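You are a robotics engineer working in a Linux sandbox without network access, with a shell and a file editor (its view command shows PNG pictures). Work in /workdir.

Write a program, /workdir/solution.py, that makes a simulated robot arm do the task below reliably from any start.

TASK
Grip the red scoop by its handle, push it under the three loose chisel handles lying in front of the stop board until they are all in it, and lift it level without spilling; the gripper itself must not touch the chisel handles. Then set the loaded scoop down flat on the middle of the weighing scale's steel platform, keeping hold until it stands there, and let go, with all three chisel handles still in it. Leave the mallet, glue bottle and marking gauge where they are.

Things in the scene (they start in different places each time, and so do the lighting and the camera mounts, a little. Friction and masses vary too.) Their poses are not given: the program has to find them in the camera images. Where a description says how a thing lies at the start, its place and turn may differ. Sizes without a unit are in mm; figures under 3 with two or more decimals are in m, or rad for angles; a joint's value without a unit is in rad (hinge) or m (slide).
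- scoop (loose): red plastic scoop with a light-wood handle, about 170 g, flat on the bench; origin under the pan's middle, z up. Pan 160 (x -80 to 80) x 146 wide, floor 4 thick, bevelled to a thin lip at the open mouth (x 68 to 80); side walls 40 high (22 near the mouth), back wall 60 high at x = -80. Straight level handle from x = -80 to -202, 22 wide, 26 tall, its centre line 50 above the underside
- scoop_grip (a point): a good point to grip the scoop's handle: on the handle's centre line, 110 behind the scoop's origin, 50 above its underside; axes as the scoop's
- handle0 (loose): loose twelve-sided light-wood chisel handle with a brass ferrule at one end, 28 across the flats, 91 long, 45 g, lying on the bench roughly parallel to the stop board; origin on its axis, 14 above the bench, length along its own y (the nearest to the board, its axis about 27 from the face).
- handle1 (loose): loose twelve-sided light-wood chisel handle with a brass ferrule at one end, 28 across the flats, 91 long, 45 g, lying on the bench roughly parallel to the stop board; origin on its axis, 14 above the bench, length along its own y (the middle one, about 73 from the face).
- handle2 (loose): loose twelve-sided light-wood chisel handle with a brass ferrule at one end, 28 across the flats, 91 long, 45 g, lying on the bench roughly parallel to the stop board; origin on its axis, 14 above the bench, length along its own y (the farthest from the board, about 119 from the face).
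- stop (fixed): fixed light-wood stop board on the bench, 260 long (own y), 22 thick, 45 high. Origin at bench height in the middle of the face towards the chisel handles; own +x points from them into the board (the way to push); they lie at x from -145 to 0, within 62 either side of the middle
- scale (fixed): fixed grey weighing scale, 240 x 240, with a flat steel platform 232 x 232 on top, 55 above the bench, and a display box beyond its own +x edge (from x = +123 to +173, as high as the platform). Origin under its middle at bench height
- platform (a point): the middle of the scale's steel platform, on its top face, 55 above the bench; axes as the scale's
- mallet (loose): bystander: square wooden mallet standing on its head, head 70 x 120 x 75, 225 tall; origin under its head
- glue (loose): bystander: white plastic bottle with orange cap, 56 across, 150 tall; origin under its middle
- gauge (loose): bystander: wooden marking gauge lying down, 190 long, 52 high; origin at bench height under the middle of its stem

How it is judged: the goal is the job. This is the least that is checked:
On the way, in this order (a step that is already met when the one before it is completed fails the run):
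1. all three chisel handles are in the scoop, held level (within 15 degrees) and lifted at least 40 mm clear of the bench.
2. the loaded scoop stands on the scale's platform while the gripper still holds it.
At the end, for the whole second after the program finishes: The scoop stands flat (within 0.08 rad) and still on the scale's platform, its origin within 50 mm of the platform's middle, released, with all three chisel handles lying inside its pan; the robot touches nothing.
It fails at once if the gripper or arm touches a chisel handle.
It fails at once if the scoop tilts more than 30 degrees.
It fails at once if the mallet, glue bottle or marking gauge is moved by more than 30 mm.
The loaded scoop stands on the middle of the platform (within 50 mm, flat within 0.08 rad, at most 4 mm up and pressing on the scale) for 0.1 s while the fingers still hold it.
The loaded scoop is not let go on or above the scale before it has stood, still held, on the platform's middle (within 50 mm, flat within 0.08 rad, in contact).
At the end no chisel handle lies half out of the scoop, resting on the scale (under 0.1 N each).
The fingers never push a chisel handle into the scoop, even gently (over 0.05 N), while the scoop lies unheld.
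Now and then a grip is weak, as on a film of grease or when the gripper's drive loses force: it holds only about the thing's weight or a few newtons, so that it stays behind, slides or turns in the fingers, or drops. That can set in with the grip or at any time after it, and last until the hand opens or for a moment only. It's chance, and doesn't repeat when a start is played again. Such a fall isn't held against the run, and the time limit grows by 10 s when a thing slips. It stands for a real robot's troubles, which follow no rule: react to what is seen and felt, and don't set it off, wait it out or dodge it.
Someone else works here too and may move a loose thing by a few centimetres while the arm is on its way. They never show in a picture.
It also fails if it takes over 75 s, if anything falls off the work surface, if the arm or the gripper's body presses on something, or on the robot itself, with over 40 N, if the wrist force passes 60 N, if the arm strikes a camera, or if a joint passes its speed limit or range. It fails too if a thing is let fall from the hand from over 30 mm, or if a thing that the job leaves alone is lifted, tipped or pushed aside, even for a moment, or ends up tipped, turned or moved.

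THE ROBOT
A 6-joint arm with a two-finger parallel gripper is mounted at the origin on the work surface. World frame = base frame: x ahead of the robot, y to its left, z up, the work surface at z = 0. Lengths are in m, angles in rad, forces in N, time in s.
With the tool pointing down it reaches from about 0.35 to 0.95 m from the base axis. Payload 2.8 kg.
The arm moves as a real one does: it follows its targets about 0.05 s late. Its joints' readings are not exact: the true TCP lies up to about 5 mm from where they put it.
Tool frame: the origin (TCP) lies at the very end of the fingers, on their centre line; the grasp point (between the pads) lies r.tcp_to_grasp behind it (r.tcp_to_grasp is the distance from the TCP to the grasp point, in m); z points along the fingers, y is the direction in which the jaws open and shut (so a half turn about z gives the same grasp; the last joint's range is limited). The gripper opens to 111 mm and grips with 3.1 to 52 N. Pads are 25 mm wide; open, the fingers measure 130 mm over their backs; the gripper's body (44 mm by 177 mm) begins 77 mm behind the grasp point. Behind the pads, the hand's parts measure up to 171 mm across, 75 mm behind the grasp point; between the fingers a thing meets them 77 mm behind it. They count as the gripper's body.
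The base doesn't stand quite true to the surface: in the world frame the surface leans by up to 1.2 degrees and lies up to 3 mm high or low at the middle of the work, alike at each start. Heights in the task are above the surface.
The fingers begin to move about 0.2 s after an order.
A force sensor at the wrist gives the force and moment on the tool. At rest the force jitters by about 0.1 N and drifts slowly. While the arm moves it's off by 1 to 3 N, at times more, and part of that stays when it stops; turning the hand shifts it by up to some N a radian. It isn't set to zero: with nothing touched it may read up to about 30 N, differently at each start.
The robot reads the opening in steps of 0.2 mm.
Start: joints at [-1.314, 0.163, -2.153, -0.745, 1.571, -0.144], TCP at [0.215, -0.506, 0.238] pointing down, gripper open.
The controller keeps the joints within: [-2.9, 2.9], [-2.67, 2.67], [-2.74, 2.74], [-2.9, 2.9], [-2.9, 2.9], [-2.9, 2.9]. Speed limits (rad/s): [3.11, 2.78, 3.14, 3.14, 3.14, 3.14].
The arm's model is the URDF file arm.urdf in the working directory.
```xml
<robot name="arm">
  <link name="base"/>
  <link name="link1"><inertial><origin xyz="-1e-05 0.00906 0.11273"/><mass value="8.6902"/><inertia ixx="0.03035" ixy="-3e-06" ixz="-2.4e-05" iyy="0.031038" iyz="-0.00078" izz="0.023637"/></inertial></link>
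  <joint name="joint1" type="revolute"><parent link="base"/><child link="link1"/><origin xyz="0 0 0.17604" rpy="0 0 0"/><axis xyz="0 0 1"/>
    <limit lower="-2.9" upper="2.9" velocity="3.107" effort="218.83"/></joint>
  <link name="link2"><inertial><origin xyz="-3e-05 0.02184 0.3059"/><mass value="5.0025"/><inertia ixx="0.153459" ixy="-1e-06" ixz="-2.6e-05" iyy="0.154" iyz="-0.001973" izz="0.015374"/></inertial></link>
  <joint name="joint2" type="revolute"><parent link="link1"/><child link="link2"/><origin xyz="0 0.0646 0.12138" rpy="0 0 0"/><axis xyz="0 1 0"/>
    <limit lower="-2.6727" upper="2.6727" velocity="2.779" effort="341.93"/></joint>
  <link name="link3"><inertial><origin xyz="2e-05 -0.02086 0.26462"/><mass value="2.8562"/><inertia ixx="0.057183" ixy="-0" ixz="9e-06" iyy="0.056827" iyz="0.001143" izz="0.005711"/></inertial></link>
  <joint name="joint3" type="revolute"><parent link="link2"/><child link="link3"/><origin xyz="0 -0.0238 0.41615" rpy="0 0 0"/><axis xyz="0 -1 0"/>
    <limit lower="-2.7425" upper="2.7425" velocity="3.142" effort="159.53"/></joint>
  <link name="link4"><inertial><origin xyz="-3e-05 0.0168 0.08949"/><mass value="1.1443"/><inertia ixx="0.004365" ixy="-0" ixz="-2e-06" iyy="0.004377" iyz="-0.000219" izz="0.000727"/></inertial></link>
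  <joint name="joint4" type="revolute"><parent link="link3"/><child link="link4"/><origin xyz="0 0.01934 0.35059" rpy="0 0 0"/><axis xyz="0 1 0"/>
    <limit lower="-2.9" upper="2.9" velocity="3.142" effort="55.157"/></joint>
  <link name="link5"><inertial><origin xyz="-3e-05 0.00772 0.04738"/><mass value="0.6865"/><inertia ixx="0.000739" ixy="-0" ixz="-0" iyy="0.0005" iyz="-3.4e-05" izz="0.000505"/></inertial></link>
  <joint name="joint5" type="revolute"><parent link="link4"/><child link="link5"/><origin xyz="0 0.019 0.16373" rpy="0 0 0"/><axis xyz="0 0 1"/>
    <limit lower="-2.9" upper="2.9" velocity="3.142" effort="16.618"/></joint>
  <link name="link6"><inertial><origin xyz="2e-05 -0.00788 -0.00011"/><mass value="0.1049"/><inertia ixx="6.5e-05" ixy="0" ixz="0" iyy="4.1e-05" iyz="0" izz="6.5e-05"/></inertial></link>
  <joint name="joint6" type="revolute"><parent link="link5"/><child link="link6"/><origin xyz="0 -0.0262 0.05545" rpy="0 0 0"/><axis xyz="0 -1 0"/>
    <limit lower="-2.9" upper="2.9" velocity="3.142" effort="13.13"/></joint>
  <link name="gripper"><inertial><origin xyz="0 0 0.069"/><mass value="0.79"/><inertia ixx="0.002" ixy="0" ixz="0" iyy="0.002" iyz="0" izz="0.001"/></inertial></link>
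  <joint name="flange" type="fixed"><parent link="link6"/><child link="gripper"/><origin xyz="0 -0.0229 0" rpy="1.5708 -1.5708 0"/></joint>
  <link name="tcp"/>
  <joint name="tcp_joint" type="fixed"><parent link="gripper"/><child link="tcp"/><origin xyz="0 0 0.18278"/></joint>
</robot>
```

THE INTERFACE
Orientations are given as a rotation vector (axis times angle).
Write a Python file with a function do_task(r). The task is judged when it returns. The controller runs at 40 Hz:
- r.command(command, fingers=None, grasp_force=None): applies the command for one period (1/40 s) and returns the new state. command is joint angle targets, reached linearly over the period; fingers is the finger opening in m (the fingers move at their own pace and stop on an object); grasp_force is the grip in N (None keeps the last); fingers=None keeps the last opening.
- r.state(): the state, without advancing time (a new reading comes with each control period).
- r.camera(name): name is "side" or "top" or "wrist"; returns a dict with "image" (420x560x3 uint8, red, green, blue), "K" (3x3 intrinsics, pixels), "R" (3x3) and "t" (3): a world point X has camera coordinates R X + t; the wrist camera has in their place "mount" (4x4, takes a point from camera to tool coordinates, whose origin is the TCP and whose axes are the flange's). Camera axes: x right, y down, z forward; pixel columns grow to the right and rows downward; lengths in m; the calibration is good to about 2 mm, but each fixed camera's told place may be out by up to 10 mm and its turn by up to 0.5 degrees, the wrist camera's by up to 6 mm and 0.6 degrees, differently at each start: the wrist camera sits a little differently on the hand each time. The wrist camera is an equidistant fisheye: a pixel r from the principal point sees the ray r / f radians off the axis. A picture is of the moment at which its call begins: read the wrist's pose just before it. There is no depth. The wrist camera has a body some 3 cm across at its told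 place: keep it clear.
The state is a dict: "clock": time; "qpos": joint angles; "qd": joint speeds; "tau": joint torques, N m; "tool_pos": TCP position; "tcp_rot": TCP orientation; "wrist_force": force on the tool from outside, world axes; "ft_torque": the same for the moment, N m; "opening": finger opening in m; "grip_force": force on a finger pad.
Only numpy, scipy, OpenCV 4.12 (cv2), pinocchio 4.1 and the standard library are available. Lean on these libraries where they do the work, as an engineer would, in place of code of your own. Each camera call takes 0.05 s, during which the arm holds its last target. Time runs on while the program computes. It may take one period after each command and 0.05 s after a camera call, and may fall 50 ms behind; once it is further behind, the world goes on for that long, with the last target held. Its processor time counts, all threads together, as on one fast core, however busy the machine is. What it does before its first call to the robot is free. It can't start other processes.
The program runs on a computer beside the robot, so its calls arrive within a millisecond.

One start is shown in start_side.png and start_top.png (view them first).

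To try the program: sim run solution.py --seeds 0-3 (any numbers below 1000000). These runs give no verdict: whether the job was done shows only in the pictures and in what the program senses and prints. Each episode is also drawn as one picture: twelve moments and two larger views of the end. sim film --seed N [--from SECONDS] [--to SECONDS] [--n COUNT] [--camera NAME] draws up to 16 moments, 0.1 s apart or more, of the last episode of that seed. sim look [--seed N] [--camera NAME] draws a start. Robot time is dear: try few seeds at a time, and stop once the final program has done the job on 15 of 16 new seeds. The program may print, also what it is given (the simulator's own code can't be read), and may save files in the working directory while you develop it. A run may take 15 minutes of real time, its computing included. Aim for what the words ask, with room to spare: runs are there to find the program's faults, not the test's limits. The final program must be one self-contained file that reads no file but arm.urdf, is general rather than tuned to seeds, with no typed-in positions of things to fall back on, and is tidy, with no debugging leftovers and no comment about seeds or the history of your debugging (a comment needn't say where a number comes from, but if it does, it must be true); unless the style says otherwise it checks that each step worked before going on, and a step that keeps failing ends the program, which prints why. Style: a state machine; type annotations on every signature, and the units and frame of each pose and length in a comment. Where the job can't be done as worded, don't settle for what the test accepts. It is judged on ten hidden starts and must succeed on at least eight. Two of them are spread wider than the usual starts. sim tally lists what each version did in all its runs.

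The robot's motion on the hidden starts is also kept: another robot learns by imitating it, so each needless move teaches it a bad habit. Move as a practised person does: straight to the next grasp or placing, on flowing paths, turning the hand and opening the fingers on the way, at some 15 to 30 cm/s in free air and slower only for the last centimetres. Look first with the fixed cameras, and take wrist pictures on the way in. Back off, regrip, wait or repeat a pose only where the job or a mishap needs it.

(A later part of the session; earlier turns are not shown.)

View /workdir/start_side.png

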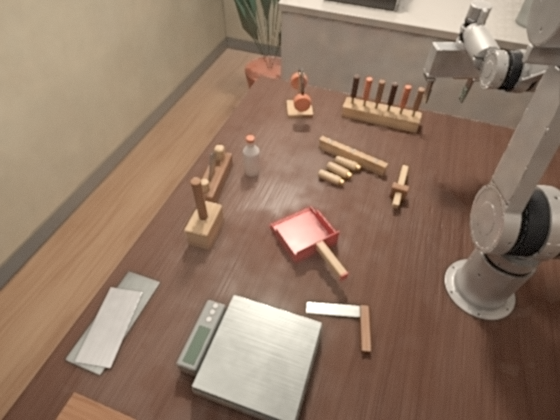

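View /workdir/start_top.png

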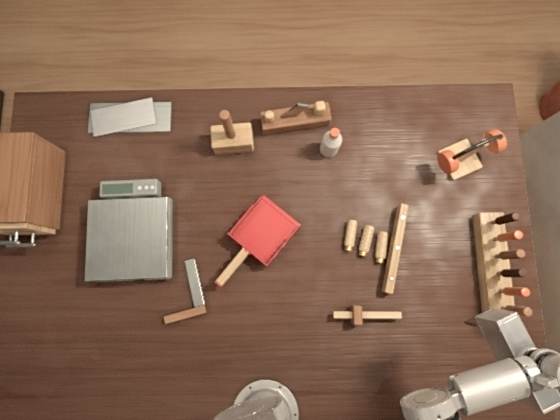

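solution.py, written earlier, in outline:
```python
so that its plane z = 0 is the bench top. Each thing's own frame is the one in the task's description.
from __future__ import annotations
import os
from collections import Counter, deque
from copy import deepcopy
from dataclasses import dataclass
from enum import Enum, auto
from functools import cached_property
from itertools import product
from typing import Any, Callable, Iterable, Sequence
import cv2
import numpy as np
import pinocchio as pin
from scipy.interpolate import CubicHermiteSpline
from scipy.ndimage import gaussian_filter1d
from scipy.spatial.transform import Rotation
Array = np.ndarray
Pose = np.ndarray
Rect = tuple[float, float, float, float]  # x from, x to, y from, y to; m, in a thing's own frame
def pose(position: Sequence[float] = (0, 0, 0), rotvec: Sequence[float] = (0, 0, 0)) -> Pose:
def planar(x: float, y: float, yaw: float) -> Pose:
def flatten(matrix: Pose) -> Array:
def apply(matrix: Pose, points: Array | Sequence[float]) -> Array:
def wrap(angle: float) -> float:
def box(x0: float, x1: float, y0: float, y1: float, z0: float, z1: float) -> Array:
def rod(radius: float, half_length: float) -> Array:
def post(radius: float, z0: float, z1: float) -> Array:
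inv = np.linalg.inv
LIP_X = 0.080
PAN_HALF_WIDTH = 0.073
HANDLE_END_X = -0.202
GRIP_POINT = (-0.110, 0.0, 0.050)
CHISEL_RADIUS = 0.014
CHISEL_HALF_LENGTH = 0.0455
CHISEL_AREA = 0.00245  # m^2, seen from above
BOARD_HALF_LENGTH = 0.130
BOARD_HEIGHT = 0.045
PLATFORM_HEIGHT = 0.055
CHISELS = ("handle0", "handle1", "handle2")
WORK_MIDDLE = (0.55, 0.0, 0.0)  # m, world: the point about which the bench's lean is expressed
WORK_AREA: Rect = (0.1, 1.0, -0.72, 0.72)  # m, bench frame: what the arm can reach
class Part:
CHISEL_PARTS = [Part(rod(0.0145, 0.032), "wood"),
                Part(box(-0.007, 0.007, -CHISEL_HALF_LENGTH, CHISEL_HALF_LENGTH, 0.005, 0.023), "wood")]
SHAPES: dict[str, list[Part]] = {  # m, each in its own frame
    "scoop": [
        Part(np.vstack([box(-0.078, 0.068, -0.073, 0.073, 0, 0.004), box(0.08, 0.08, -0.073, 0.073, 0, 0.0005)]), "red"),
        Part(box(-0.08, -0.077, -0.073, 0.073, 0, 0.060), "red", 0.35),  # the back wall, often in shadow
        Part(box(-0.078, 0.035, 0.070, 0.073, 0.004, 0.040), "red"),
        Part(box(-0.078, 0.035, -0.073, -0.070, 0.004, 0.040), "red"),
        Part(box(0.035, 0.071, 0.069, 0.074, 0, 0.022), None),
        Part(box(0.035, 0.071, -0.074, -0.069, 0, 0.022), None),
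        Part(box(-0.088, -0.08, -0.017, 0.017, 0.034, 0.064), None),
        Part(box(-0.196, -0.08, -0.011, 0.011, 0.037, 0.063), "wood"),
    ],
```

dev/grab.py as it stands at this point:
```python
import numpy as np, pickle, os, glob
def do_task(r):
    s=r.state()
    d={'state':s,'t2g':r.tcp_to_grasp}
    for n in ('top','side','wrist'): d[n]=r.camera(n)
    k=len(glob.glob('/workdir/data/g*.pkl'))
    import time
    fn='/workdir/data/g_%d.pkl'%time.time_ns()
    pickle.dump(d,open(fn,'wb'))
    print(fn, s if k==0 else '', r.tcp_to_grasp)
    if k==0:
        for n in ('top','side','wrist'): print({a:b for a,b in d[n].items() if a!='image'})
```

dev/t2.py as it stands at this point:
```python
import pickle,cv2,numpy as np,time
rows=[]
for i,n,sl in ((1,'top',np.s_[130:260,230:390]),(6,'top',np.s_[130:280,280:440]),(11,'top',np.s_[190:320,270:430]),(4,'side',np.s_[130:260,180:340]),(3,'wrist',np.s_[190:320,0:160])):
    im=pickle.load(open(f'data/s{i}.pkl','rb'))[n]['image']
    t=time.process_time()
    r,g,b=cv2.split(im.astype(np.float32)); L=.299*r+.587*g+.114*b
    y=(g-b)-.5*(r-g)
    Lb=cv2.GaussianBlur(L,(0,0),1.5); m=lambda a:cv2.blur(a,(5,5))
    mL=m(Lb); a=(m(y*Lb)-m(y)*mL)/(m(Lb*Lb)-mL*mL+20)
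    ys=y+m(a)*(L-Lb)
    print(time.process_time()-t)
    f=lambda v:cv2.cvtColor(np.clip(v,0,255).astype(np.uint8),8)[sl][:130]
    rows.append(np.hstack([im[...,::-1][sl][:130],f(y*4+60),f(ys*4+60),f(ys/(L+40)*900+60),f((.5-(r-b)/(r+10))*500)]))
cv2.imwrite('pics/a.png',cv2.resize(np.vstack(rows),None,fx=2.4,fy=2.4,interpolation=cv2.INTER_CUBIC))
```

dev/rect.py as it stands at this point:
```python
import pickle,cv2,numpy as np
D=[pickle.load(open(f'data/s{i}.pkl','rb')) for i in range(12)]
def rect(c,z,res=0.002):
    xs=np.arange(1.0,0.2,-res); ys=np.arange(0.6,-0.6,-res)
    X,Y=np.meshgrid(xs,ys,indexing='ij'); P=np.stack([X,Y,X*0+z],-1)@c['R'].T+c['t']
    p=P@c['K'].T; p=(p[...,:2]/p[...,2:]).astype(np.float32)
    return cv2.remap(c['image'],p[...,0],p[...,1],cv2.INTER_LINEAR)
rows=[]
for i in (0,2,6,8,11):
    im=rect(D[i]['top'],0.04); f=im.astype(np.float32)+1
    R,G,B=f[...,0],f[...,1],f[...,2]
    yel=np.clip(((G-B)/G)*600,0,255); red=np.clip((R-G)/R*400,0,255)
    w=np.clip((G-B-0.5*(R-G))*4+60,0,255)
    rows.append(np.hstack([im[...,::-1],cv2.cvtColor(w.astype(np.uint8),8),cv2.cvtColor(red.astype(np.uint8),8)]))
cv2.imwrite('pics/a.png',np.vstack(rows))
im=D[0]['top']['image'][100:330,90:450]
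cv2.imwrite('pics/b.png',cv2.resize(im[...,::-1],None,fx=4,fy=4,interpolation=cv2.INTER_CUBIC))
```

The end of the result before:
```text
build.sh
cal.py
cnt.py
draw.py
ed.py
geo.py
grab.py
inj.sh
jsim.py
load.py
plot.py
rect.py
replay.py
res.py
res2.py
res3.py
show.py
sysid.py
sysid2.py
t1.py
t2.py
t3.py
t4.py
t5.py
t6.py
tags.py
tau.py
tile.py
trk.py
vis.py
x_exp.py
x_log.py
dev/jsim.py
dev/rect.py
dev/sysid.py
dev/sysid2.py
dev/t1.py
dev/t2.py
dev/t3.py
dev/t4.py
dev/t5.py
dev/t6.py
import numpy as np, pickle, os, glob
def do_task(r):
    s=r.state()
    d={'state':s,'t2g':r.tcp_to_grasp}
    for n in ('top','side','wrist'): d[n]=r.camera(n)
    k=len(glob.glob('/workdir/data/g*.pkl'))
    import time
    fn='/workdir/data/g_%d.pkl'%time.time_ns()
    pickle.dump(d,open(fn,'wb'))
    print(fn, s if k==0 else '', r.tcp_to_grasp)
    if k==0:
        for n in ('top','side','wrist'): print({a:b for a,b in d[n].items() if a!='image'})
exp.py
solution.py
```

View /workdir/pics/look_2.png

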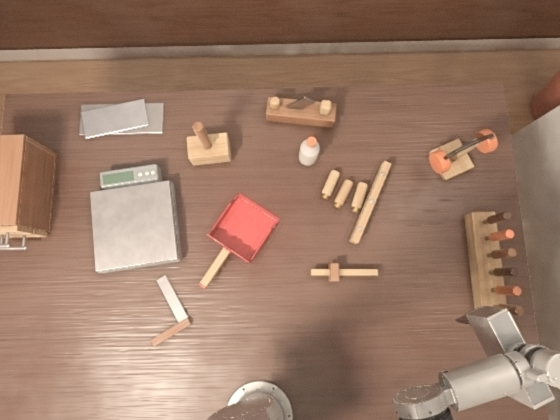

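```bash
cd /workdir && sim run dev/grab.py --seeds 100 | grep -o "/workdir/data/g_[0-9]*.pkl" | head -1 | xargs -I{} mv {} data/s100.pkl; cat > dev/t7.py <<'E'
import sys; sys.path[:0]=['dev','.']
import numpy as np,pickle
import solution as S
np.set_printoptions(precision=0,suppress=True,linewidth=220)
class R:
    tcp_to_grasp=.0115
    def __init__(s,d): s.d=d
    def state(s): return s.d['state']
    def camera(s,n): return s.d[n]
for i in list(range(40))+[100]:
    J=S.Job(R(pickle.load(open(f'data/s{i}.pkl','rb')))); J.survey(); b=J.belief
    rel=lambda n:S.flatten(S.inv(S.planar(*b['stop']))@S.planar(*b[n]))*[1e3,1e3,57.3]
    print(i,'sl %d'%(J.plan_push()*1e3),*[(n,rel(n)) for n in('glue','mallet','gauge') if rel(n)[0]<20 and rel(n)[0]>-450 and abs(rel(n)[1])<200], [rel(n)[:2].round().tolist() for n in S.CHISELS] if i in (24,100,28,33) else '')
E
OMP_NUM_THREADS=1 python dev/t7.py
```

```text
0 sl 0 ('glue', array([-389.,   80.,  113.])) 
1 sl 6 ('glue', array([-79., 120.,  55.])) 
2 sl 12 ('glue', array([-136.,  132.,  101.])) 
3 sl 49 
4 sl 1 ('glue', array([-191.,  160.,  108.])) ('mallet', array([-440.,   17.,  134.])) 
5 sl 29 ('glue', array([-116.,  154.,   96.])) ('mallet', array([-403.,  156.,  111.])) 
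6 sl 53 ('glue', array([-279.,  186.,   96.])) ('gauge', array([-181., -198.,   29.])) 
7 sl -2 ('glue', array([-264.,  118.,  120.])) 
8 sl 40 
9 sl 7 ('glue', array([-142.,  126.,   92.])) 
10 sl 25 ('glue', array([-158.,  142.,   94.])) ('mallet', array([-445.,  175.,  101.])) 
11 sl 1 
12 sl 57 ('gauge', array([   2., -189.,  165.])) 
13 sl 12 ('glue', array([-156.,  133.,  110.])) 
14 sl 31 ('gauge', array([-227., -146.,    3.])) 
15 sl 20 ('mallet', array([-437.,  155.,  107.])) 
16 sl 1 ('glue', array([-149.,  149.,   99.])) 
17 sl 57 ('glue', array([-176.,  186.,   96.])) 
18 sl 12 ('glue', array([-356.,  143.,  119.])) 
19 sl 14 ('glue', array([-231.,  134.,  119.])) 
20 sl 28 ('gauge', array([-158., -154.,  175.])) 
21 sl 52 ('glue', array([-253.,  186.,  113.])) ('gauge', array([ -13., -183., -172.])) 
22 sl 41 ('gauge', array([-138., -162.,  -11.])) 
23 sl 25 
24 sl -19 ('glue', array([-190.,   85.,   96.])) ('mallet', array([-437.,  108.,   80.])) [[-118.0, -11.0], [-73.0, 10.0], [-28.0, 3.0]]
25 sl 18 ('glue', array([-137.,  130.,  106.])) 
26 sl 21 ('glue', array([-197.,  146.,   98.])) 
27 sl 0 
28 sl -5 ('glue', array([-297.,   65.,  122.])) [[-120.0, -13.0], [-76.0, 7.0], [-33.0, -5.0]]
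29 sl 49 ('glue', array([-122.,  163.,   77.])) 
30 sl 60 ('glue', array([-281.,  193.,  101.])) 
31 sl 32 ('glue', array([-171.,  151.,   95.])) 
32 sl 71 
33 sl 2 ('glue', array([-297.,   91.,  109.])) [[-124.0, -3.0], [-28.0, -2.0], [-76.0, 2.0]]
34 sl 37 ('gauge', array([-169., -188.,   39.])) 
35 sl 32 ('gauge', array([ -55., -177.,   -3.])) 
36 sl 26 ('glue', array([-274.,  158.,  106.])) 
37 sl 95 
38 sl 23 ('gauge', array([ -95., -168.,   -2.])) 
39 sl 7 ('glue', array([-325.,  130.,  117.])) 
100 sl -33 ('glue', array([-218.,   57.,  116.])) [[-74.0, -7.0], [-120.0, 3.0], [-26.0, 3.0]]
```

```bash
cd /workdir && cat > dev/grab.py <<'E'
import pickle, time
def do_task(r):
    d={'state':r.state(),'t2g':r.tcp_to_grasp}
    for n in ('top','side'): d[n]=r.camera(n)
    fn='/workdir/data/g_%d.pkl'%time.time_ns()
    pickle.dump(d,open(fn,'wb')); print(fn)
E
for a in 40-47 48-55 56-63 64-71; do sim run dev/grab.py --seeds $a; done > /tmp/g.txt 2>&1
python - <<'E'
import re,os
t=open('/tmp/g.txt').read()
for m in re.finditer(r'seed (\d+): ran.*?(/workdir/data/g_\d+\.pkl)',t,re.S): os.rename(m[2],f'/workdir/data/s{m[1]}.pkl')
E
sed -i 's/list(range(40))+\[100\]/range(40,72)/' dev/t7.py; OMP_NUM_THREADS=1 python dev/t7.py; OMP_NUM_THREADS=1 python dev/t3.py "range(40,72)"
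```

```text
40 sl 3 ('glue', array([-86., 162.,  91.])) 
41 sl -6 ('gauge', array([-190., -111.,  154.])) 
42 sl 6 ('glue', array([-128.,  128.,   83.])) 
43 sl 11 ('gauge', array([-225., -136.,  154.])) 
44 sl 40 ('gauge', array([-244., -161.,  -16.])) 
45 sl 17 ('gauge', array([-108., -174.,   -8.])) 
46 sl 6 ('glue', array([-257.,  124.,  105.])) 
47 sl 28 ('glue', array([-164.,  143.,   98.])) 
48 sl 14 ('glue', array([-331.,  184.,  111.])) ('gauge', array([-135., -138., -168.])) 
49 sl 50 
50 sl 65 ('glue', array([-107.,  200.,   81.])) ('gauge', array([-148., -192.,  -11.])) 
51 sl 5 ('glue', array([-193.,  189.,   97.])) ('mallet', array([-439.,  123.,   72.])) 
52 sl 38 ('mallet', array([-431.,  159.,  105.])) ('gauge', array([ -48., -189.,  180.])) 
53 sl 22 ('gauge', array([-161., -142.,  170.])) 
54 sl 13 ('gauge', array([-188., -135., -167.])) 
55 sl -24 ('glue', array([-204.,   79.,  113.])) 
56 sl 47 ('gauge', array([-103., -174.,    3.])) 
57 sl 1 ('mallet', array([-400.,  152.,  120.])) 
58 sl 96 
59 sl 52 
60 sl 6 ('gauge', array([-127., -126.,   25.])) 
61 sl 64 ('glue', array([-98., 199.,  72.])) ('gauge', array([-174., -181.,  -13.])) 
62 sl 67 
63 sl 33 ('gauge', array([-102., -200.,   53.])) 
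64 sl 74 ('glue', array([-129.,  178.,   78.])) 
65 sl 48 
66 sl 62 ('gauge', array([ -33., -182.,  162.])) 
67 sl 10 ('gauge', array([-131., -109.,    1.])) 
68 sl 33 ('glue', array([-95., 146.,  74.])) 
69 sl 4 ('gauge', array([-160., -117.,    5.])) 
70 sl 85 
71 sl 10 ('gauge', array([-118., -150.,   25.])) 
40 3 [0.67 0.88 0.65 0.08 0.29] r 0.43 yaw -0.9 0.2  lean 25 push p0.10-0.04 skew0.00 y0 sl3 | v0.26 T1.5 rise36 sw0 by79 oth11 room1 | v0.27 T2.6 rise0 sw0 by60 oth12 room124 | t 0.8 0.0 0.0
41 3 [0.73 0.56 0.55 0.05 0.27] r 0.53 yaw -0.9 0.1  lean 25 push p0.04-0.04 skew-0.20 y11 sl-6 | v0.26 T1.6 rise27 sw0 by12 oth17 room26 | v0.26 T3.7 rise0 sw50 by20 oth12 room18 | t 2.9 0.0 0.1
42 3 [0.61 0.59 0.66 0.17 0.28] r 0.57 yaw -0.5 0.4  lean 25 push p0.04-0.04 skew0.00 y5 sl6 | v0.13 T1.5 rise25 sw25 by26 oth9 room45 | v0.26 T2.7 rise0 sw25 by21 oth11 room124 | t 0.7 0.0 0.0 s:glue
43 3 [0.68 0.92 0.65 0.09 0.28] r 0.56 yaw -0.6 0.4  lean 25 push p0.04-0.04 skew0.00 y13 sl11 | v0.26 T2.1 rise27 sw0 by25 oth14 room35 | v0.26 T4.0 rise0 sw0 by43 oth11 room48 | t 0.7 0.0 0.0 s:scoop
44 3 [0.71 0.89 0.64 0.18 0.28] r 0.62 yaw -0.8 0.2  lean 25 push p0.04-0.04 skew0.00 y7 sl40 | v0.26 T1.4 rise25 sw0 by29 oth13 room63 | v0.26 T3.4 rise0 sw0 by59 oth11 room74 | t 0.7 0.0 0.0
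45 3 [0.51 0.9  0.69 0.19 0.32] r 0.65 yaw -1.0 0.0  lean 25 push p0.04-0.04 skew0.00 y4 sl17 | v0.26 T1.7 rise50 sw0 by40 oth12 room46 | v0.26 T2.6 rise0 sw0 by72 oth12 room55 | t 0.7 0.1 0.0
46 3 [0.68 0.88 0.67 0.14 0.28] r 0.47 yaw -0.7 0.1  lean 25 push p0.04-0.04 skew0.00 y-11 sl6 | v0.26 T2.0 rise26 sw0 by34 oth13 room30 | v0.31 T3.3 rise0 sw0 by41 oth11 room112 | t 0.7 0.0 0.0
47 3 [0.7  0.81 0.63 0.19 0.28] r 0.58 yaw -0.8 0.0  lean 25 push p0.04-0.04 skew0.00 y1 sl28 | v0.19 T1.4 rise26 sw0 by29 oth13 room71 | v0.31 T3.0 rise0 sw0 by41 oth11 room94 | t 0.7 0.0 0.0
48 3 [0.72 0.85 0.57 0.18 0.3 ] r 0.53 yaw -0.8 0.2  lean 25 push p0.04-0.04 skew0.00 y1 sl14 | v0.26 T2.0 rise26 sw0 by38 oth13 room73 | v0.32 T3.8 rise0 sw25 by24 oth12 room92 | t 0.7 0.0 0.0
49 3 [0.75 0.87 0.62 0.14 0.26] r 0.62 yaw -1.0 0.0  lean 25 push p0.04-0.04 skew0.00 y-2 sl50 | v0.14 T1.4 rise25 sw0 by52 oth13 room88 | v0.27 T3.0 rise0 sw0 by100 oth12 room106 | t 0.7 0.0 0.0
50 3 [0.71 0.87 0.62 0.24 0.31] r 0.45 yaw -0.5 0.0  lean 25 push p0.04-0.04 skew0.00 y-1 sl65 | v0.23 T1.4 rise27 sw0 by65 oth13 room9 | v0.26 T3.4 rise0 sw0 by80 oth11 room76 | t 0.7 0.0 0.0
51 3 [0.71 0.91 0.64 0.1  0.28] r 0.45 yaw -0.5 0.0  lean 25 push p0.04-0.04 skew0.00 y0 sl5 | v0.26 T1.6 rise25 sw0 by18 oth13 room3 | v0.30 T3.3 rise0 sw0 by48 oth12 room111 | t 0.7 0.0 0.0
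52 3 [0.71 0.7  0.61 0.16 0.29] r 0.48 yaw -0.9 0.3  lean 25 push p0.04-0.04 skew0.00 y0 sl38 | v0.26 T1.4 rise27 sw0 by51 oth13 room43 | v0.31 T3.4 rise0 sw0 by69 oth11 room120 | t 0.7 0.0 0.0 s:glue
53 3 [0.7  0.41 0.61 0.07 0.24] r 0.50 yaw -0.4 0.3  lean 25 push p0.04-0.04 skew0.00 y4 sl22 | v0.26 T1.6 rise27 sw0 by37 oth13 room37 | v0.26 T3.6 rise0 sw0 by39 oth11 room57 | t 0.7 0.0 0.0 s:glue
54 3 [0.68 0.88 0.67 0.16 0.38] r 0.59 yaw -0.5 0.0  lean 25 push p0.04-0.04 skew0.00 y4 sl13 | v0.26 T2.2 rise26 sw0 by26 oth13 room40 | v0.27 T3.5 rise0 sw0 by32 oth11 room113 | t 0.6 0.0 0.0
55 3 [0.68 0.89 0.65 0.05 0.23] r 0.53 yaw -0.7 0.0  lean 19 push p0.15-0.15 skew0.00 y-12 sl-24 | v0.26 T2.4 rise69 sw0 by-9 oth12 room63 | v0.29 T2.8 rise1 sw0 by-7 oth12 room115 | t 3.8 0.2 0.0
56 3 [0.71 0.9  0.61 0.17 0.26] r 0.55 yaw -0.4 0.1  lean 25 push p0.04-0.04 skew0.00 y-8 sl47 | v0.10 T1.7 rise25 sw0 by46 oth14 room42 | v0.28 T3.0 rise0 sw0 by63 oth11 room67 | t 0.6 0.0 0.0
57 3 [0.73 0.94 0.63 0.19 0.26] r 0.47 yaw -0.6 0.2  lean 25 push p0.10-0.04 skew0.00 y2 sl1 | v0.25 T2.0 rise36 sw0 by42 oth10 room16 | v0.31 T2.8 rise0 sw80 by29 oth12 room123 | t 0.7 0.0 0.1
58 3 [0.62 0.9  0.7  0.16 0.25] r 0.61 yaw -0.8 0.0  lean 25 push p0.04-0.04 skew0.00 y2 sl96 | v0.26 T1.8 rise48 sw0 by48 oth12 room41 | v0.26 T2.9 rise0 sw0 by128 oth11 room26 | t 0.9 0.1 0.0
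59 3 [0.73 0.87 0.64 0.16 0.3 ] r 0.55 yaw -0.7 0.3  lean 25 push p0.04-0.04 skew0.00 y2 sl52 | v0.12 T1.5 rise25 sw25 by52 oth13 room51 | v0.28 T3.5 rise0 sw0 by55 oth11 room124 | t 0.7 0.0 0.0
60 3 [0.67 0.58 0.67 0.2  0.3 ] r 0.52 yaw -0.9 0.2  lean 25 push p0.04-0.04 skew0.00 y15 sl6 | v0.12 T1.5 rise26 sw0 by36 oth12 room56 | v0.28 T3.4 rise0 sw0 by31 oth11 room120 | t 0.8 0.0 0.0 s:glue
61 3 [0.65 0.83 0.66 0.13 0.27] r 0.45 yaw -1.0 0.3  lean 25 push p0.04-0.04 skew0.00 y9 sl64 | v0.26 T1.3 rise25 sw0 by77 oth13 room9 | v0.26 T3.2 rise0 sw0 by75 oth12 room63 | t 0.7 0.0 0.0
62 3 [0.7  0.88 0.62 0.08 0.22] r 0.57 yaw -0.5 0.0  lean 25 push p0.04-0.04 skew0.00 y3 sl67 | v0.15 T1.9 rise49 sw0 by71 oth12 room41 | v0.29 T3.1 rise0 sw0 by113 oth11 room106 | t 0.7 0.1 0.0
63 3 [0.71 0.74 0.6  0.04 0.32] r 0.58 yaw -0.7 0.2  lean 25 push p0.04-0.04 skew0.00 y2 sl33 | v0.10 T1.8 rise25 sw25 by26 oth11 room45 | v0.33 T3.6 rise2 sw0 by46 oth12 room90 | t 0.7 0.0 0.0
64 3 [0.66 0.93 0.73 0.19 0.23] r 0.44 yaw -0.5 0.0  lean 19 push p0.04-0.04 skew0.00 y-10 sl74 | v0.26 T1.5 rise25 sw0 by88 oth13 room-2 | v0.26 T3.5 rise0 sw0 by76 oth11 room117 | t 0.7 0.0 0.0
65 3 [0.7  0.8  0.62 0.18 0.43] r 0.48 yaw -0.7 0.2  lean 25 push p0.04-0.04 skew0.00 y-4 sl48 | v0.15 T2.0 rise50 sw0 by89 oth13 room22 | v0.31 T3.3 rise0 sw0 by100 oth11 room86 | t 0.7 0.1 0.0
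66 3 [0.64 0.9  0.64 0.07 0.57] r 0.59 yaw -0.8 0.0  lean 25 push p0.04-0.04 skew0.00 y10 sl62 | v0.26 T1.6 rise48 sw0 by24 oth11 room35 | v0.26 T3.2 rise0 sw0 by80 oth11 room31 | t 0.7 0.1 0.0 s:scoop s:glue
67 3 [0.66 0.91 0.73 0.17 0.25] r 0.57 yaw -0.7 0.3  lean 25 push p0.04-0.04 skew0.00 y18 sl10 | v0.25 T1.3 rise25 sw0 by25 oth13 room37 | v0.26 T3.1 rise0 sw0 by30 oth11 room42 | t 0.7 0.0 0.0
68 3 [0.64 0.87 0.59 0.2  0.18] r 0.48 yaw -0.3 0.1  lean 25 push p0.04-0.04 skew0.00 y0 sl33 | v0.19 T1.8 rise26 sw0 by48 oth7 room22 | v0.26 T2.8 rise0 sw25 by36 oth11 room114 | t 0.7 0.0 0.0
69 3 [0.71 0.48 0.63 0.11 0.28] r 0.55 yaw -0.9 0.3  lean 25 push p0.04-0.04 skew0.00 y7 sl4 | v0.21 T1.3 rise25 sw0 by20 oth14 room64 | v0.27 T3.8 rise0 sw0 by27 oth11 room82 | t 0.7 0.0 0.0 s:scoop s:glue
70 3 [0.66 0.71 0.64 0.16 0.26] r 0.51 yaw -0.9 0.1  lean 25 push p0.04-0.04 skew0.00 y-5 sl85 | v0.15 T1.5 rise50 sw0 by102 oth12 room51 | v0.28 T3.3 rise0 sw0 by127 oth11 room51 | t 0.7 0.1 0.0 s:stop
71 3 [0.73 0.84 0.61 0.04 0.29] r 0.44 yaw -0.9 0.2  lean 19 push p0.04-0.04 skew0.00 y-3 sl10 | v0.20 T1.6 rise25 sw24 by50 oth10 room-5 | v0.28 T3.1 rise0 sw0 by35 oth12 room99 | t 0.7 0.0 0.0
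```

```bash
cd /workdir && cat > dev/t8.py <<'E'
import sys; sys.path[:0]=['dev','.']
import numpy as np,pickle,itertools
import solution as S
np.set_printoptions(precision=0,suppress=True,linewidth=220)
class R:
    tcp_to_grasp=.0115
    def __init__(s,d): s.d=d
    def state(s): return s.d['state']
    def camera(s,n): return s.d[n]
def way(start,pitch,last,skew,settled):
    back=start[0]+S.RUN_UP; a=abs(skew)
    xp=back+0.073*np.sin(a)*0.8
    run=(xp-back)*np.cos(a)+.045*np.sin(a)+S.RUN_UP
    x=np.linspace(xp-run*np.cos(a),-.004,40)
    y=start[1]-np.tan(skew)*np.maximum(xp-x,0)
    u=0.5+0.5*np.cos(np.interp(x,(xp,settled),(0,np.pi)))
    return np.column_stack([x,y,skew*u,last+(pitch-last)*u])
for i in (24,55,100):
  S.GRIP_POINT=(-.11,0,.05)
  J=S.Job(R(pickle.load(open(f'data/s{i}.pkl','rb')))); J.survey(); b=J.belief
  for gx,lean in itertools.product((-.11,-.135,-.16,-.18),(25,35,45,55)):
    S.GRIP_POINT=(gx,0,.05); J.lean_hand(np.radians(lean))
    P=J.planner(pushing=True); st,lee=J.push_start(); best=(-1,)
    for pitch,skew,settled in itertools.product((.04,.15),(0,.2,.3,.4,.5,.6),(-.04,-.02,-.004)):
        w=way(st+(0,-max(lee-.02*skew,0),0),pitch,.04,skew,settled)
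        G=P.gaps(J.push_stances(w,2))[:,:6].min(1)
        if G.min()>best[0]+.001: best=(G.min(),pitch,skew,settled,G.argmin(),G[-2:].min()); J.lip_way=w
    print(i,gx,lean,'gap %.0f p%.2f skew %.1f settled %.3f at %d tip %.0f'%(best[0]*1e3,*best[1:5],best[5]*1e3),'room %.0f'%(J.room_for_job()*1e3),'lee %.0f'%(lee*1e3))
E
OMP_NUM_THREADS=1 python dev/t8.py
```

```text
24 -0.11 25 gap -7 p0.04 skew 0.0 settled -0.040 at 0 tip -1 room -5 lee 9
24 -0.11 35 gap -7 p0.04 skew 0.0 settled -0.040 at 0 tip 6 room -4 lee 9
24 -0.11 45 gap -7 p0.04 skew 0.0 settled -0.040 at 0 tip 6 room -19 lee 9
24 -0.11 55 gap -7 p0.04 skew 0.0 settled -0.040 at 0 tip 6 room -67 lee 9
24 -0.135 25 gap -7 p0.04 skew 0.0 settled -0.040 at 0 tip 6 room -16 lee 9
24 -0.135 35 gap -7 p0.04 skew 0.0 settled -0.040 at 0 tip 6 room -14 lee 9
24 -0.135 45 gap -7 p0.04 skew 0.0 settled -0.040 at 0 tip 6 room -23 lee 9
24 -0.135 55 gap -7 p0.04 skew 0.0 settled -0.040 at 0 tip 6 room -57 lee 9
24 -0.16 25 gap -7 p0.04 skew 0.0 settled -0.040 at 0 tip 6 room -25 lee 9
24 -0.16 35 gap -7 p0.04 skew 0.0 settled -0.040 at 0 tip 6 room -23 lee 9
24 -0.16 45 gap -7 p0.04 skew 0.0 settled -0.040 at 0 tip 6 room -23 lee 9
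24 -0.16 55 gap -7 p0.04 skew 0.0 settled -0.040 at 0 tip 3 room -46 lee 9
24 -0.18 25 gap -7 p0.04 skew 0.0 settled -0.040 at 0 tip 6 room -32 lee 9
24 -0.18 35 gap -7 p0.04 skew 0.0 settled -0.040 at 0 tip 6 room -30 lee 9
24 -0.18 45 gap -7 p0.04 skew 0.0 settled -0.040 at 0 tip 5 room -29 lee 9
24 -0.18 55 gap -7 p0.04 skew 0.0 settled -0.040 at 0 tip -1 room -48 lee 9
55 -0.11 25 gap -8 p0.04 skew 0.6 settled -0.004 at 19 tip -8 room 59 lee 14
55 -0.11 35 gap -6 p0.04 skew 0.5 settled -0.004 at 16 tip -1 room 20 lee 14
55 -0.11 45 gap -6 p0.04 skew 0.5 settled -0.004 at 16 tip 10 room -28 lee 14
55 -0.11 55 gap -6 p0.04 skew 0.6 settled -0.004 at 15 tip 3 room -82 lee 14
55 -0.135 25 gap -6 p0.04 skew 0.5 settled -0.004 at 16 tip 10 room 48 lee 14
55 -0.135 35 gap -6 p0.04 skew 0.5 settled -0.004 at 16 tip 8 room 24 lee 14
55 -0.135 45 gap -6 p0.15 skew 0.6 settled -0.004 at 17 tip -5 room -23 lee 14
55 -0.135 55 gap -9 p0.04 skew 0.6 settled -0.004 at 18 tip -5 room -75 lee 14
55 -0.16 25 gap -6 p0.04 skew 0.5 settled -0.004 at 16 tip 9 room 37 lee 14
55 -0.16 35 gap -6 p0.04 skew 0.6 settled -0.004 at 21 tip -6 room 29 lee 14
55 -0.16 45 gap -11 p0.15 skew 0.6 settled -0.004 at 18 tip -5 room -16 lee 14
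55 -0.16 55 gap -10 p0.04 skew 0.6 settled -0.004 at 21 tip -10 room -68 lee 14
55 -0.18 25 gap -7 p0.04 skew 0.5 settled -0.004 at 21 tip -7 room 29 lee 14
55 -0.18 35 gap -6 p0.15 skew 0.6 settled -0.004 at 21 tip -6 room 26 lee 14
55 -0.18 45 gap -12 p0.04 skew 0.4 settled -0.020 at 16 tip -5 room -11 lee 14
55 -0.18 55 gap -15 p0.04 skew 0.2 settled -0.040 at 13 tip -15 room -60 lee 14
100 -0.11 25 gap -13 p0.04 skew 0.4 settled -0.004 at 18 tip -9 room -1 lee 15
100 -0.11 35 gap -14 p0.04 skew 0.6 settled -0.004 at 19 tip -13 room 0 lee 15
100 -0.11 45 gap -9 p0.04 skew 0.6 settled -0.004 at 15 tip -3 room -38 lee 15
100 -0.11 55 gap -9 p0.04 skew 0.6 settled -0.004 at 15 tip -6 room -87 lee 15
100 -0.135 25 gap -9 p0.04 skew 0.6 settled -0.004 at 15 tip -4 room -13 lee 15
100 -0.135 35 gap -9 p0.04 skew 0.6 settled -0.004 at 15 tip 5 room -10 lee 15
100 -0.135 45 gap -9 p0.04 skew 0.6 settled -0.004 at 15 tip 8 room -47 lee 15
100 -0.135 55 gap -9 p0.04 skew 0.6 settled -0.004 at 15 tip 6 room -79 lee 15
100 -0.16 25 gap -9 p0.04 skew 0.6 settled -0.004 at 15 tip 13 room -24 lee 15
100 -0.16 35 gap -9 p0.04 skew 0.6 settled -0.004 at 15 tip 22 room -20 lee 15
100 -0.16 45 gap -9 p0.04 skew 0.6 settled -0.004 at 15 tip 6 room -54 lee 15
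100 -0.16 55 gap -9 p0.04 skew 0.6 settled -0.004 at 15 tip -7 room -77 lee 15
100 -0.18 25 gap -9 p0.04 skew 0.6 settled -0.004 at 15 tip 23 room -32 lee 15
100 -0.18 35 gap -9 p0.04 skew 0.6 settled -0.004 at 15 tip 5 room -28 lee 15
100 -0.18 45 gap -12 p0.04 skew 0.6 settled -0.004 at 21 tip -12 room -57 lee 15
100 -0.18 55 gap -12 p0.04 skew 0.5 settled -0.004 at 21 tip -12 room -76 lee 15
```

```bash
cd /workdir && python - <<'E'
s=open('dev/t8.py').read()
a=s.index('def way'); b=s.index('for i in (24')
s=s[:a]+'''def way(start,pitch,last,skew,early):
    back=start[0]+S.RUN_UP; a=abs(skew)
    xp=back+0.073*np.sin(a)*0.8+early
    run=(xp-back)*np.cos(a)+.045*np.sin(a)+S.RUN_UP
    x=np.linspace(xp-run*np.cos(a),-.004,40)
    y=start[1]-np.tan(skew)*np.maximum(xp-x,0)
    h=np.sign(skew)*np.minimum(a,(-.004-x)/.08)
    return np.column_stack([x,y,h,pitch+0*x])
'''+s[b:].replace('(-.04,-.02,-.004)','(0,.02)').replace('(.04,.15)','(.04,)').replace('(25,35,45,55)','(19,25,35)').replace('w,2','w,1')
open('dev/t8.py','w').write(s)
E
OMP_NUM_THREADS=1 python dev/t8.py
```

```text
24 -0.11 19 gap -12 p0.04 skew 0.0 settled 0.000 at 39 tip -8 room -1 lee 9
24 -0.11 25 gap -7 p0.04 skew 0.0 settled 0.000 at 19 tip -1 room -5 lee 9
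24 -0.11 35 gap 3 p0.04 skew 0.2 settled 0.020 at 40 tip 3 room -4 lee 9
24 -0.135 19 gap 3 p0.04 skew 0.2 settled 0.020 at 40 tip 3 room -12 lee 9
24 -0.135 25 gap 3 p0.04 skew 0.2 settled 0.020 at 40 tip 3 room -16 lee 9
24 -0.135 35 gap 3 p0.04 skew 0.2 settled 0.020 at 40 tip 3 room -14 lee 9
24 -0.16 19 gap 3 p0.04 skew 0.2 settled 0.020 at 40 tip 3 room -21 lee 9
24 -0.16 25 gap 3 p0.04 skew 0.2 settled 0.020 at 40 tip 3 room -25 lee 9
24 -0.16 35 gap 3 p0.04 skew 0.2 settled 0.020 at 40 tip 3 room -23 lee 9
24 -0.18 19 gap 3 p0.04 skew 0.2 settled 0.020 at 40 tip 3 room -29 lee 9
24 -0.18 25 gap 3 p0.04 skew 0.2 settled 0.020 at 40 tip 3 room -32 lee 9
24 -0.18 35 gap 3 p0.04 skew 0.2 settled 0.020 at 40 tip 3 room -30 lee 9
55 -0.11 19 gap -11 p0.04 skew 0.2 settled 0.000 at 40 tip -11 room 64 lee 14
55 -0.11 25 gap -12 p0.04 skew 0.4 settled 0.000 at 40 tip -12 room 59 lee 14
55 -0.11 35 gap -4 p0.04 skew 0.6 settled 0.000 at 39 tip 0 room 20 lee 14
55 -0.135 19 gap -1 p0.04 skew 0.6 settled 0.000 at 39 tip 3 room 53 lee 14
55 -0.135 25 gap 6 p0.04 skew 0.6 settled 0.000 at 39 tip 11 room 48 lee 14
55 -0.135 35 gap 8 p0.04 skew 0.4 settled 0.000 at 41 tip 8 room 24 lee 14
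55 -0.16 19 gap 8 p0.04 skew 0.4 settled 0.000 at 1 tip 14 room 42 lee 14
55 -0.16 25 gap 8 p0.04 skew 0.4 settled 0.000 at 1 tip 9 room 37 lee 14
55 -0.16 35 gap -6 p0.04 skew 0.6 settled 0.000 at 41 tip -6 room 29 lee 14
55 -0.18 19 gap 7 p0.04 skew 0.4 settled 0.000 at 41 tip 7 room 34 lee 14
55 -0.18 25 gap -5 p0.04 skew 0.6 settled 0.000 at 41 tip -5 room 29 lee 14
55 -0.18 35 gap -6 p0.04 skew 0.6 settled 0.000 at 41 tip -6 room 26 lee 14
100 -0.11 19 gap -13 p0.04 skew 0.6 settled 0.000 at 40 tip -13 room 3 lee 15
100 -0.11 25 gap -12 p0.04 skew 0.6 settled 0.000 at 39 tip -8 room -1 lee 15
100 -0.11 35 gap -13 p0.04 skew 0.6 settled 0.000 at 40 tip -13 room 0 lee 15
100 -0.135 19 gap -12 p0.04 skew 0.2 settled 0.020 at 39 tip -12 room -9 lee 15
100 -0.135 25 gap -8 p0.04 skew 0.6 settled 0.000 at 39 tip -4 room -13 lee 15
100 -0.135 35 gap 4 p0.04 skew 0.4 settled 0.020 at 39 tip 5 room -10 lee 15
100 -0.16 19 gap 7 p0.04 skew 0.4 settled 0.020 at 39 tip 10 room -20 lee 15
100 -0.16 25 gap 9 p0.04 skew 0.4 settled 0.020 at 6 tip 14 room -24 lee 15
100 -0.16 35 gap 9 p0.04 skew 0.4 settled 0.020 at 6 tip 23 room -20 lee 15
100 -0.18 19 gap 9 p0.04 skew 0.4 settled 0.020 at 6 tip 26 room -29 lee 15
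100 -0.18 25 gap 9 p0.04 skew 0.4 settled 0.020 at 6 tip 26 room -32 lee 15
100 -0.18 35 gap 5 p0.04 skew 0.4 settled 0.020 at 41 tip 5 room -28 lee 15
```

```bash
cd /workdir && sim run solution.py --seeds 104-107 && sim run solution.py --seeds 108-111
```

```text
seed 104: ran (16.57 s, 0.69 s of it while the program computed)
  peaks (forces smoothed over 0.04 s; joint_speed as a share of its limit): {'wrist_N': 5.56, 'joint_speed': 0.55}
  printed:
    Done: the scoop stands on the scale with all three chisel handles in it
seed 105: ran (21.22 s, 1.02 s of it while the program computed)
  peaks (forces smoothed over 0.04 s; joint_speed as a share of its limit): {'wrist_N': 7.85, 'joint_speed': 0.71}; upsets: ['scoop was moved 29 mm at 3.1 s']
  printed:
    6.4 s: the scoop slipped in LINE_UP: its weight came off the hand
    Done: the scoop stands on the scale with all three chisel handles in it
seed 106: ran (18.39 s, 0.29 s of it while the program computed)
  peaks (forces smoothed over 0.04 s; joint_speed as a share of its limit): {'wrist_N': 7.56, 'joint_speed': 0.41}
  printed:
    4.9 s: the scoop slipped in LINE_UP: it has moved in the fingers
    Done: the scoop stands on the scale with all three chisel handles in it
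seed 107: ran (16.81 s, 0.63 s of it while the program computed)
  peaks (forces smoothed over 0.04 s; joint_speed as a share of its limit): {'wrist_N': 7.41, 'joint_speed': 0.6}
  printed:
    Done: the scoop stands on the scale with all three chisel handles in it
seed 104 drawn, picture: /workdir/pics/film_121_104.png
seed 105 drawn, picture: /workdir/pics/film_121_105.png
seed 106 drawn, picture: /workdir/pics/film_121_106.png
seed 107 drawn, picture: /workdir/pics/film_121_107.png
4 run
seed 108: ran (17.07 s, 0.5 s of it while the program computed)
  peaks (forces smoothed over 0.04 s; joint_speed as a share of its limit): {'wrist_N': 7.76, 'joint_speed': 0.56}; upsets: ['scoop was moved 27 mm at 2.0 s']
  printed:
    Done: the scoop stands on the scale with all three chisel handles in it
seed 109: ran (16.27 s, 0.47 s of it while the program computed)
  peaks (forces smoothed over 0.04 s; joint_speed as a share of its limit): {'wrist_N': 7.45, 'joint_speed': 0.55}
  printed:
    Done: the scoop stands on the scale with all three chisel handles in it
seed 110: ran (16.77 s, 0.79 s of it while the program computed)
  peaks (forces smoothed over 0.04 s; joint_speed as a share of its limit): {'wrist_N': 7.56, 'joint_speed': 0.5}
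  printed:
    Done: the scoop stands on the scale with all three chisel handles in it
seed 111: ran (20.44 s, 0.62 s of it while the program computed)
  peaks (forces smoothed over 0.04 s; joint_speed as a share of its limit): {'wrist_N': 6.71, 'joint_speed': 0.39}
  printed:
    5.8 s: the scoop slipped in LINE_UP: the fingers lost their grip
    Done: the scoop stands on the scale with all three chisel handles in it
seed 108 drawn, picture: /workdir/pics/film_125_108.png
seed 109 drawn, picture: /workdir/pics/film_125_109.png
seed 110 drawn, picture: /workdir/pics/film_125_110.png
seed 111 drawn, picture: /workdir/pics/film_125_111.png
4 run
```

```bash
cd /workdir && sim run solution.py --seeds 112-115; python - <<'E'
import cv2,glob,numpy as np
T=[]
for s in range(101,116):
    f=sorted(glob.glob(f'pics/film_*_{s}.png'),key=lambda f:int(f.split('_')[1]))[-1]
    im=cv2.imread(f)[675:]; im=cv2.resize(im,None,fx=.55,fy=.55,interpolation=cv2.INTER_AREA); cv2.putText(im,str(s),(5,40),0,.8,(0,255,0),2); T.append(im)
cv2.imwrite('pics/a.png',np.vstack([np.hstack(T[k:k+3]) for k in range(0,15,3)]))
E
```

View /workdir/pics/a.png

```text
seed 112: ran (17.6 s, 0.25 s of it while the program computed)
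  peaks (forces smoothed over 0.04 s; joint_speed as a share of its limit): {'wrist_N': 5.98, 'joint_speed': 0.53}
  printed:
    Done: the scoop stands on the scale with all three chisel handles in it
seed 113: ran (16.57 s, 0.5 s of it while the program computed)
  peaks (forces smoothed over 0.04 s; joint_speed as a share of its limit): {'wrist_N': 7.32, 'joint_speed': 0.6}
  printed:
    Done: the scoop stands on the scale with all three chisel handles in it
seed 114: ran (6.56 s, 1.38 s of it while the program computed)
  peaks (forces smoothed over 0.04 s; joint_speed as a share of its limit): {'wrist_N': 3.69, 'joint_speed': 0.34}
  printed:
    Stopped: there is no room for the scoop behind the chisel handles
seed 115: ran (18.17 s, 0.32 s of it while the program computed)
  peaks (forces smoothed over 0.04 s; joint_speed as a share of its limit): {'wrist_N': 7.95, 'joint_speed': 0.4}
  printed:
    Done: the scoop stands on the scale with all three chisel handles in it
seed 112 drawn, picture: /workdir/pics/film_129_112.png
seed 113 drawn, picture: /workdir/pics/film_129_113.png
seed 114 drawn, picture: /workdir/pics/film_129_114.png
seed 115 drawn, picture: /workdir/pics/film_129_115.png
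4 run
```

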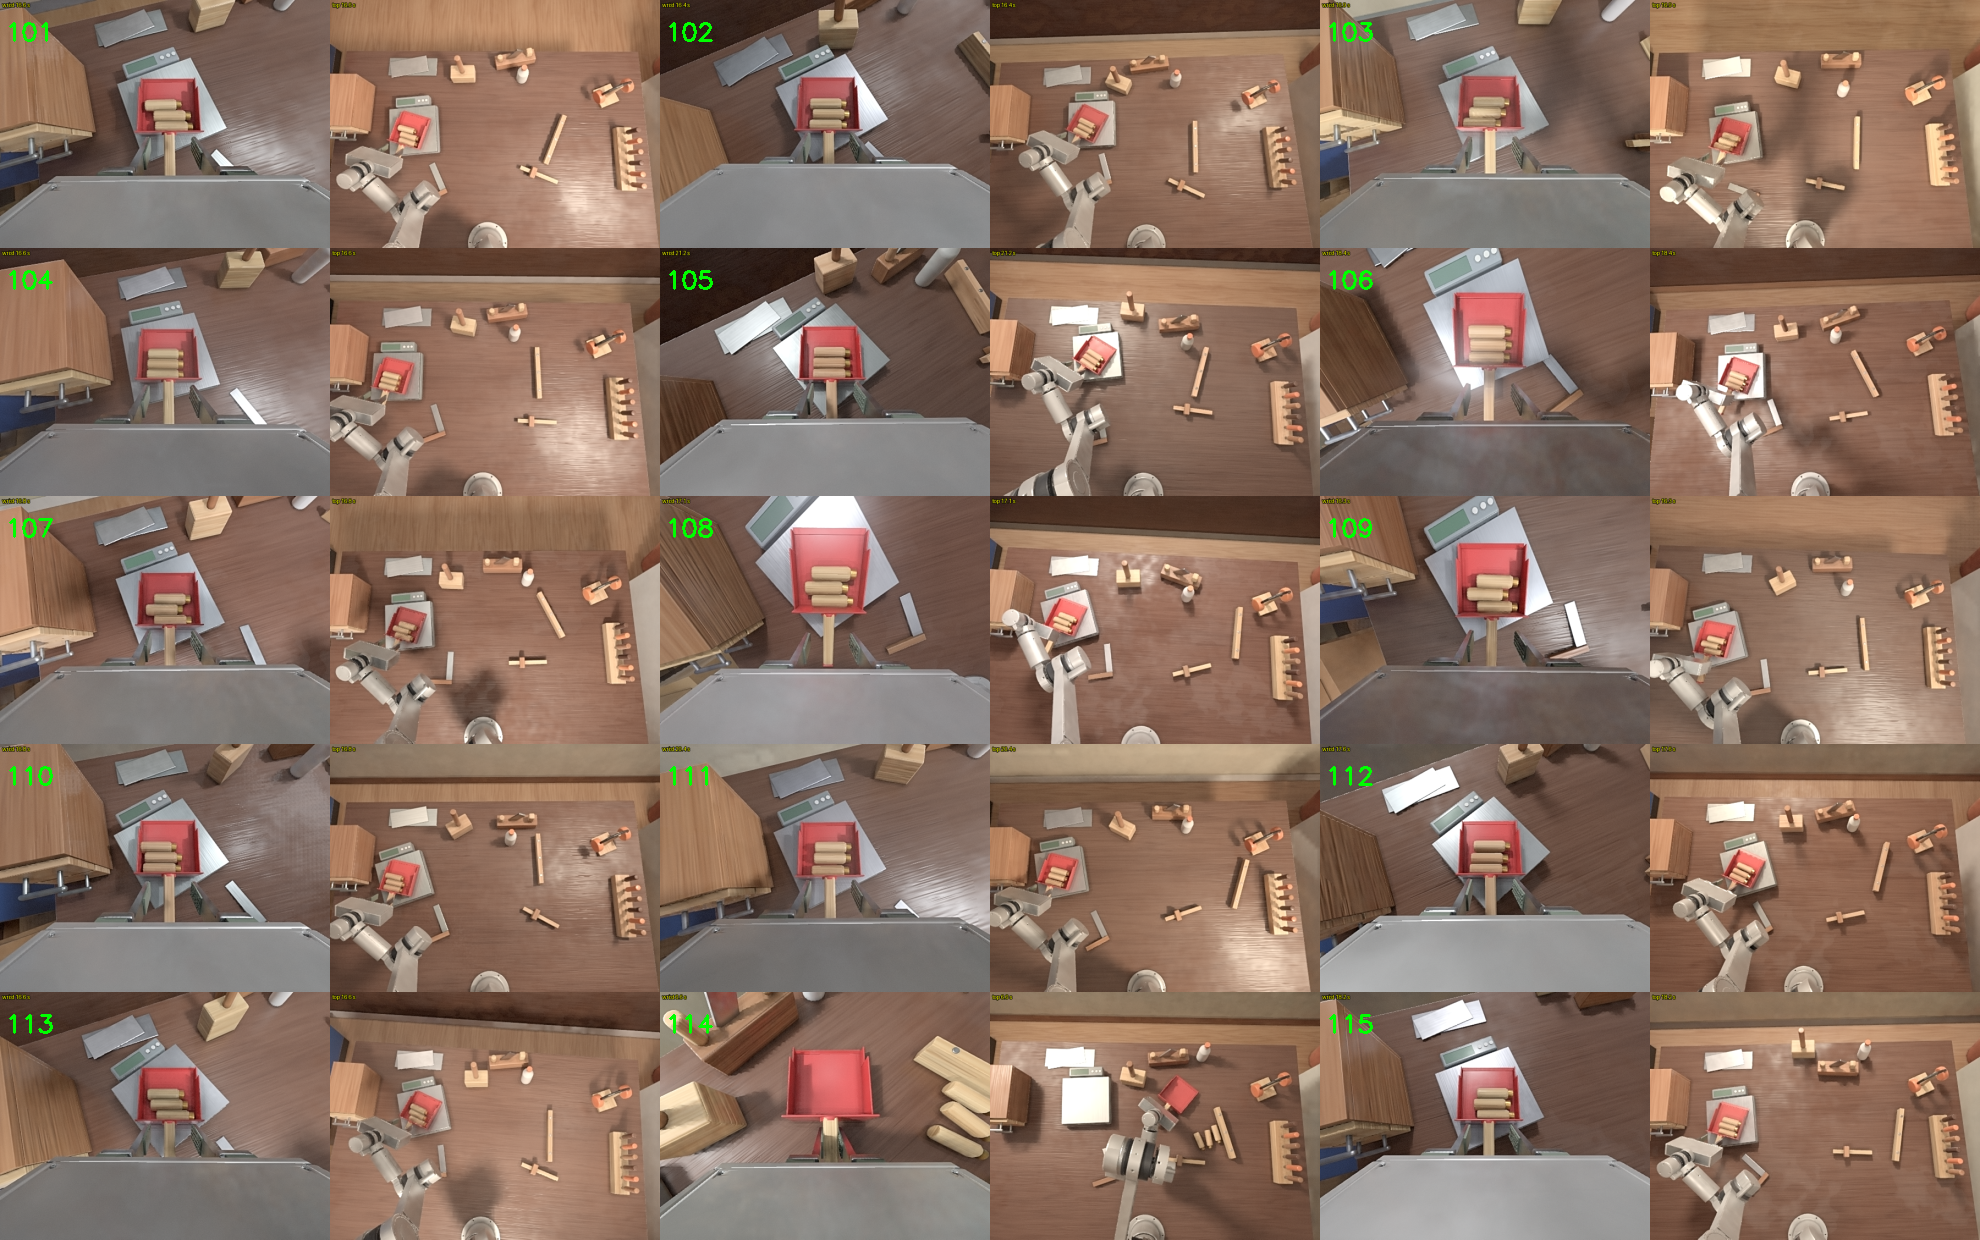

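```bash
cd /workdir && sim run dev/grab.py --seeds 114 | grep -o "/workdir/data/g_[0-9]*.pkl" | head -1 | xargs -I{} mv {} data/s114.pkl; sed -i 's/range(40,72)/(114,41)/; s/if i in (24,100,28,33)/if 1/' dev/t7.py;  OMP_NUM_THREADS=1 python dev/t7.py; OMP_NUM_THREADS=1 python dev/t3.py "[114]"; python - <<'E'
import cv2,pickle,numpy as np
d=pickle.load(open('data/s114.pkl','rb'))
a=cv2.resize(d['top']['image'][150:350,260:460,::-1],None,fx=4,fy=4,interpolation=cv2.INTER_CUBIC)
b=cv2.resize(cv2.imread('pics/a.png')[80:280,180:380],None,fx=4,fy=4)
cv2.imwrite('pics/b.png',np.hstack([a,b]))
E
```

View /workdir/pics/b.png

```text
114 sl -28 ('gauge', array([-218.,  -82.,  160.])) [[-72.0, -10.0], [-28.0, 4.0], [-120.0, -9.0]]
41 sl -6 ('gauge', array([-190., -111.,  154.])) [[-120.0, -2.0], [-73.0, 3.0], [-24.0, -4.0]]
114 3 [0.67 0.92 0.64 0.05 0.33] r 0.61 yaw -0.7 0.1  lean 25 push p0.15-0.15 skew-0.30 y3 sl-28 | v0.26 T1.9 rise46 sw0 by-7 oth3 room6 | v0.31 T3.2 rise0 sw80 by14 oth11 room-3 | t 2.7 0.0 0.2
```

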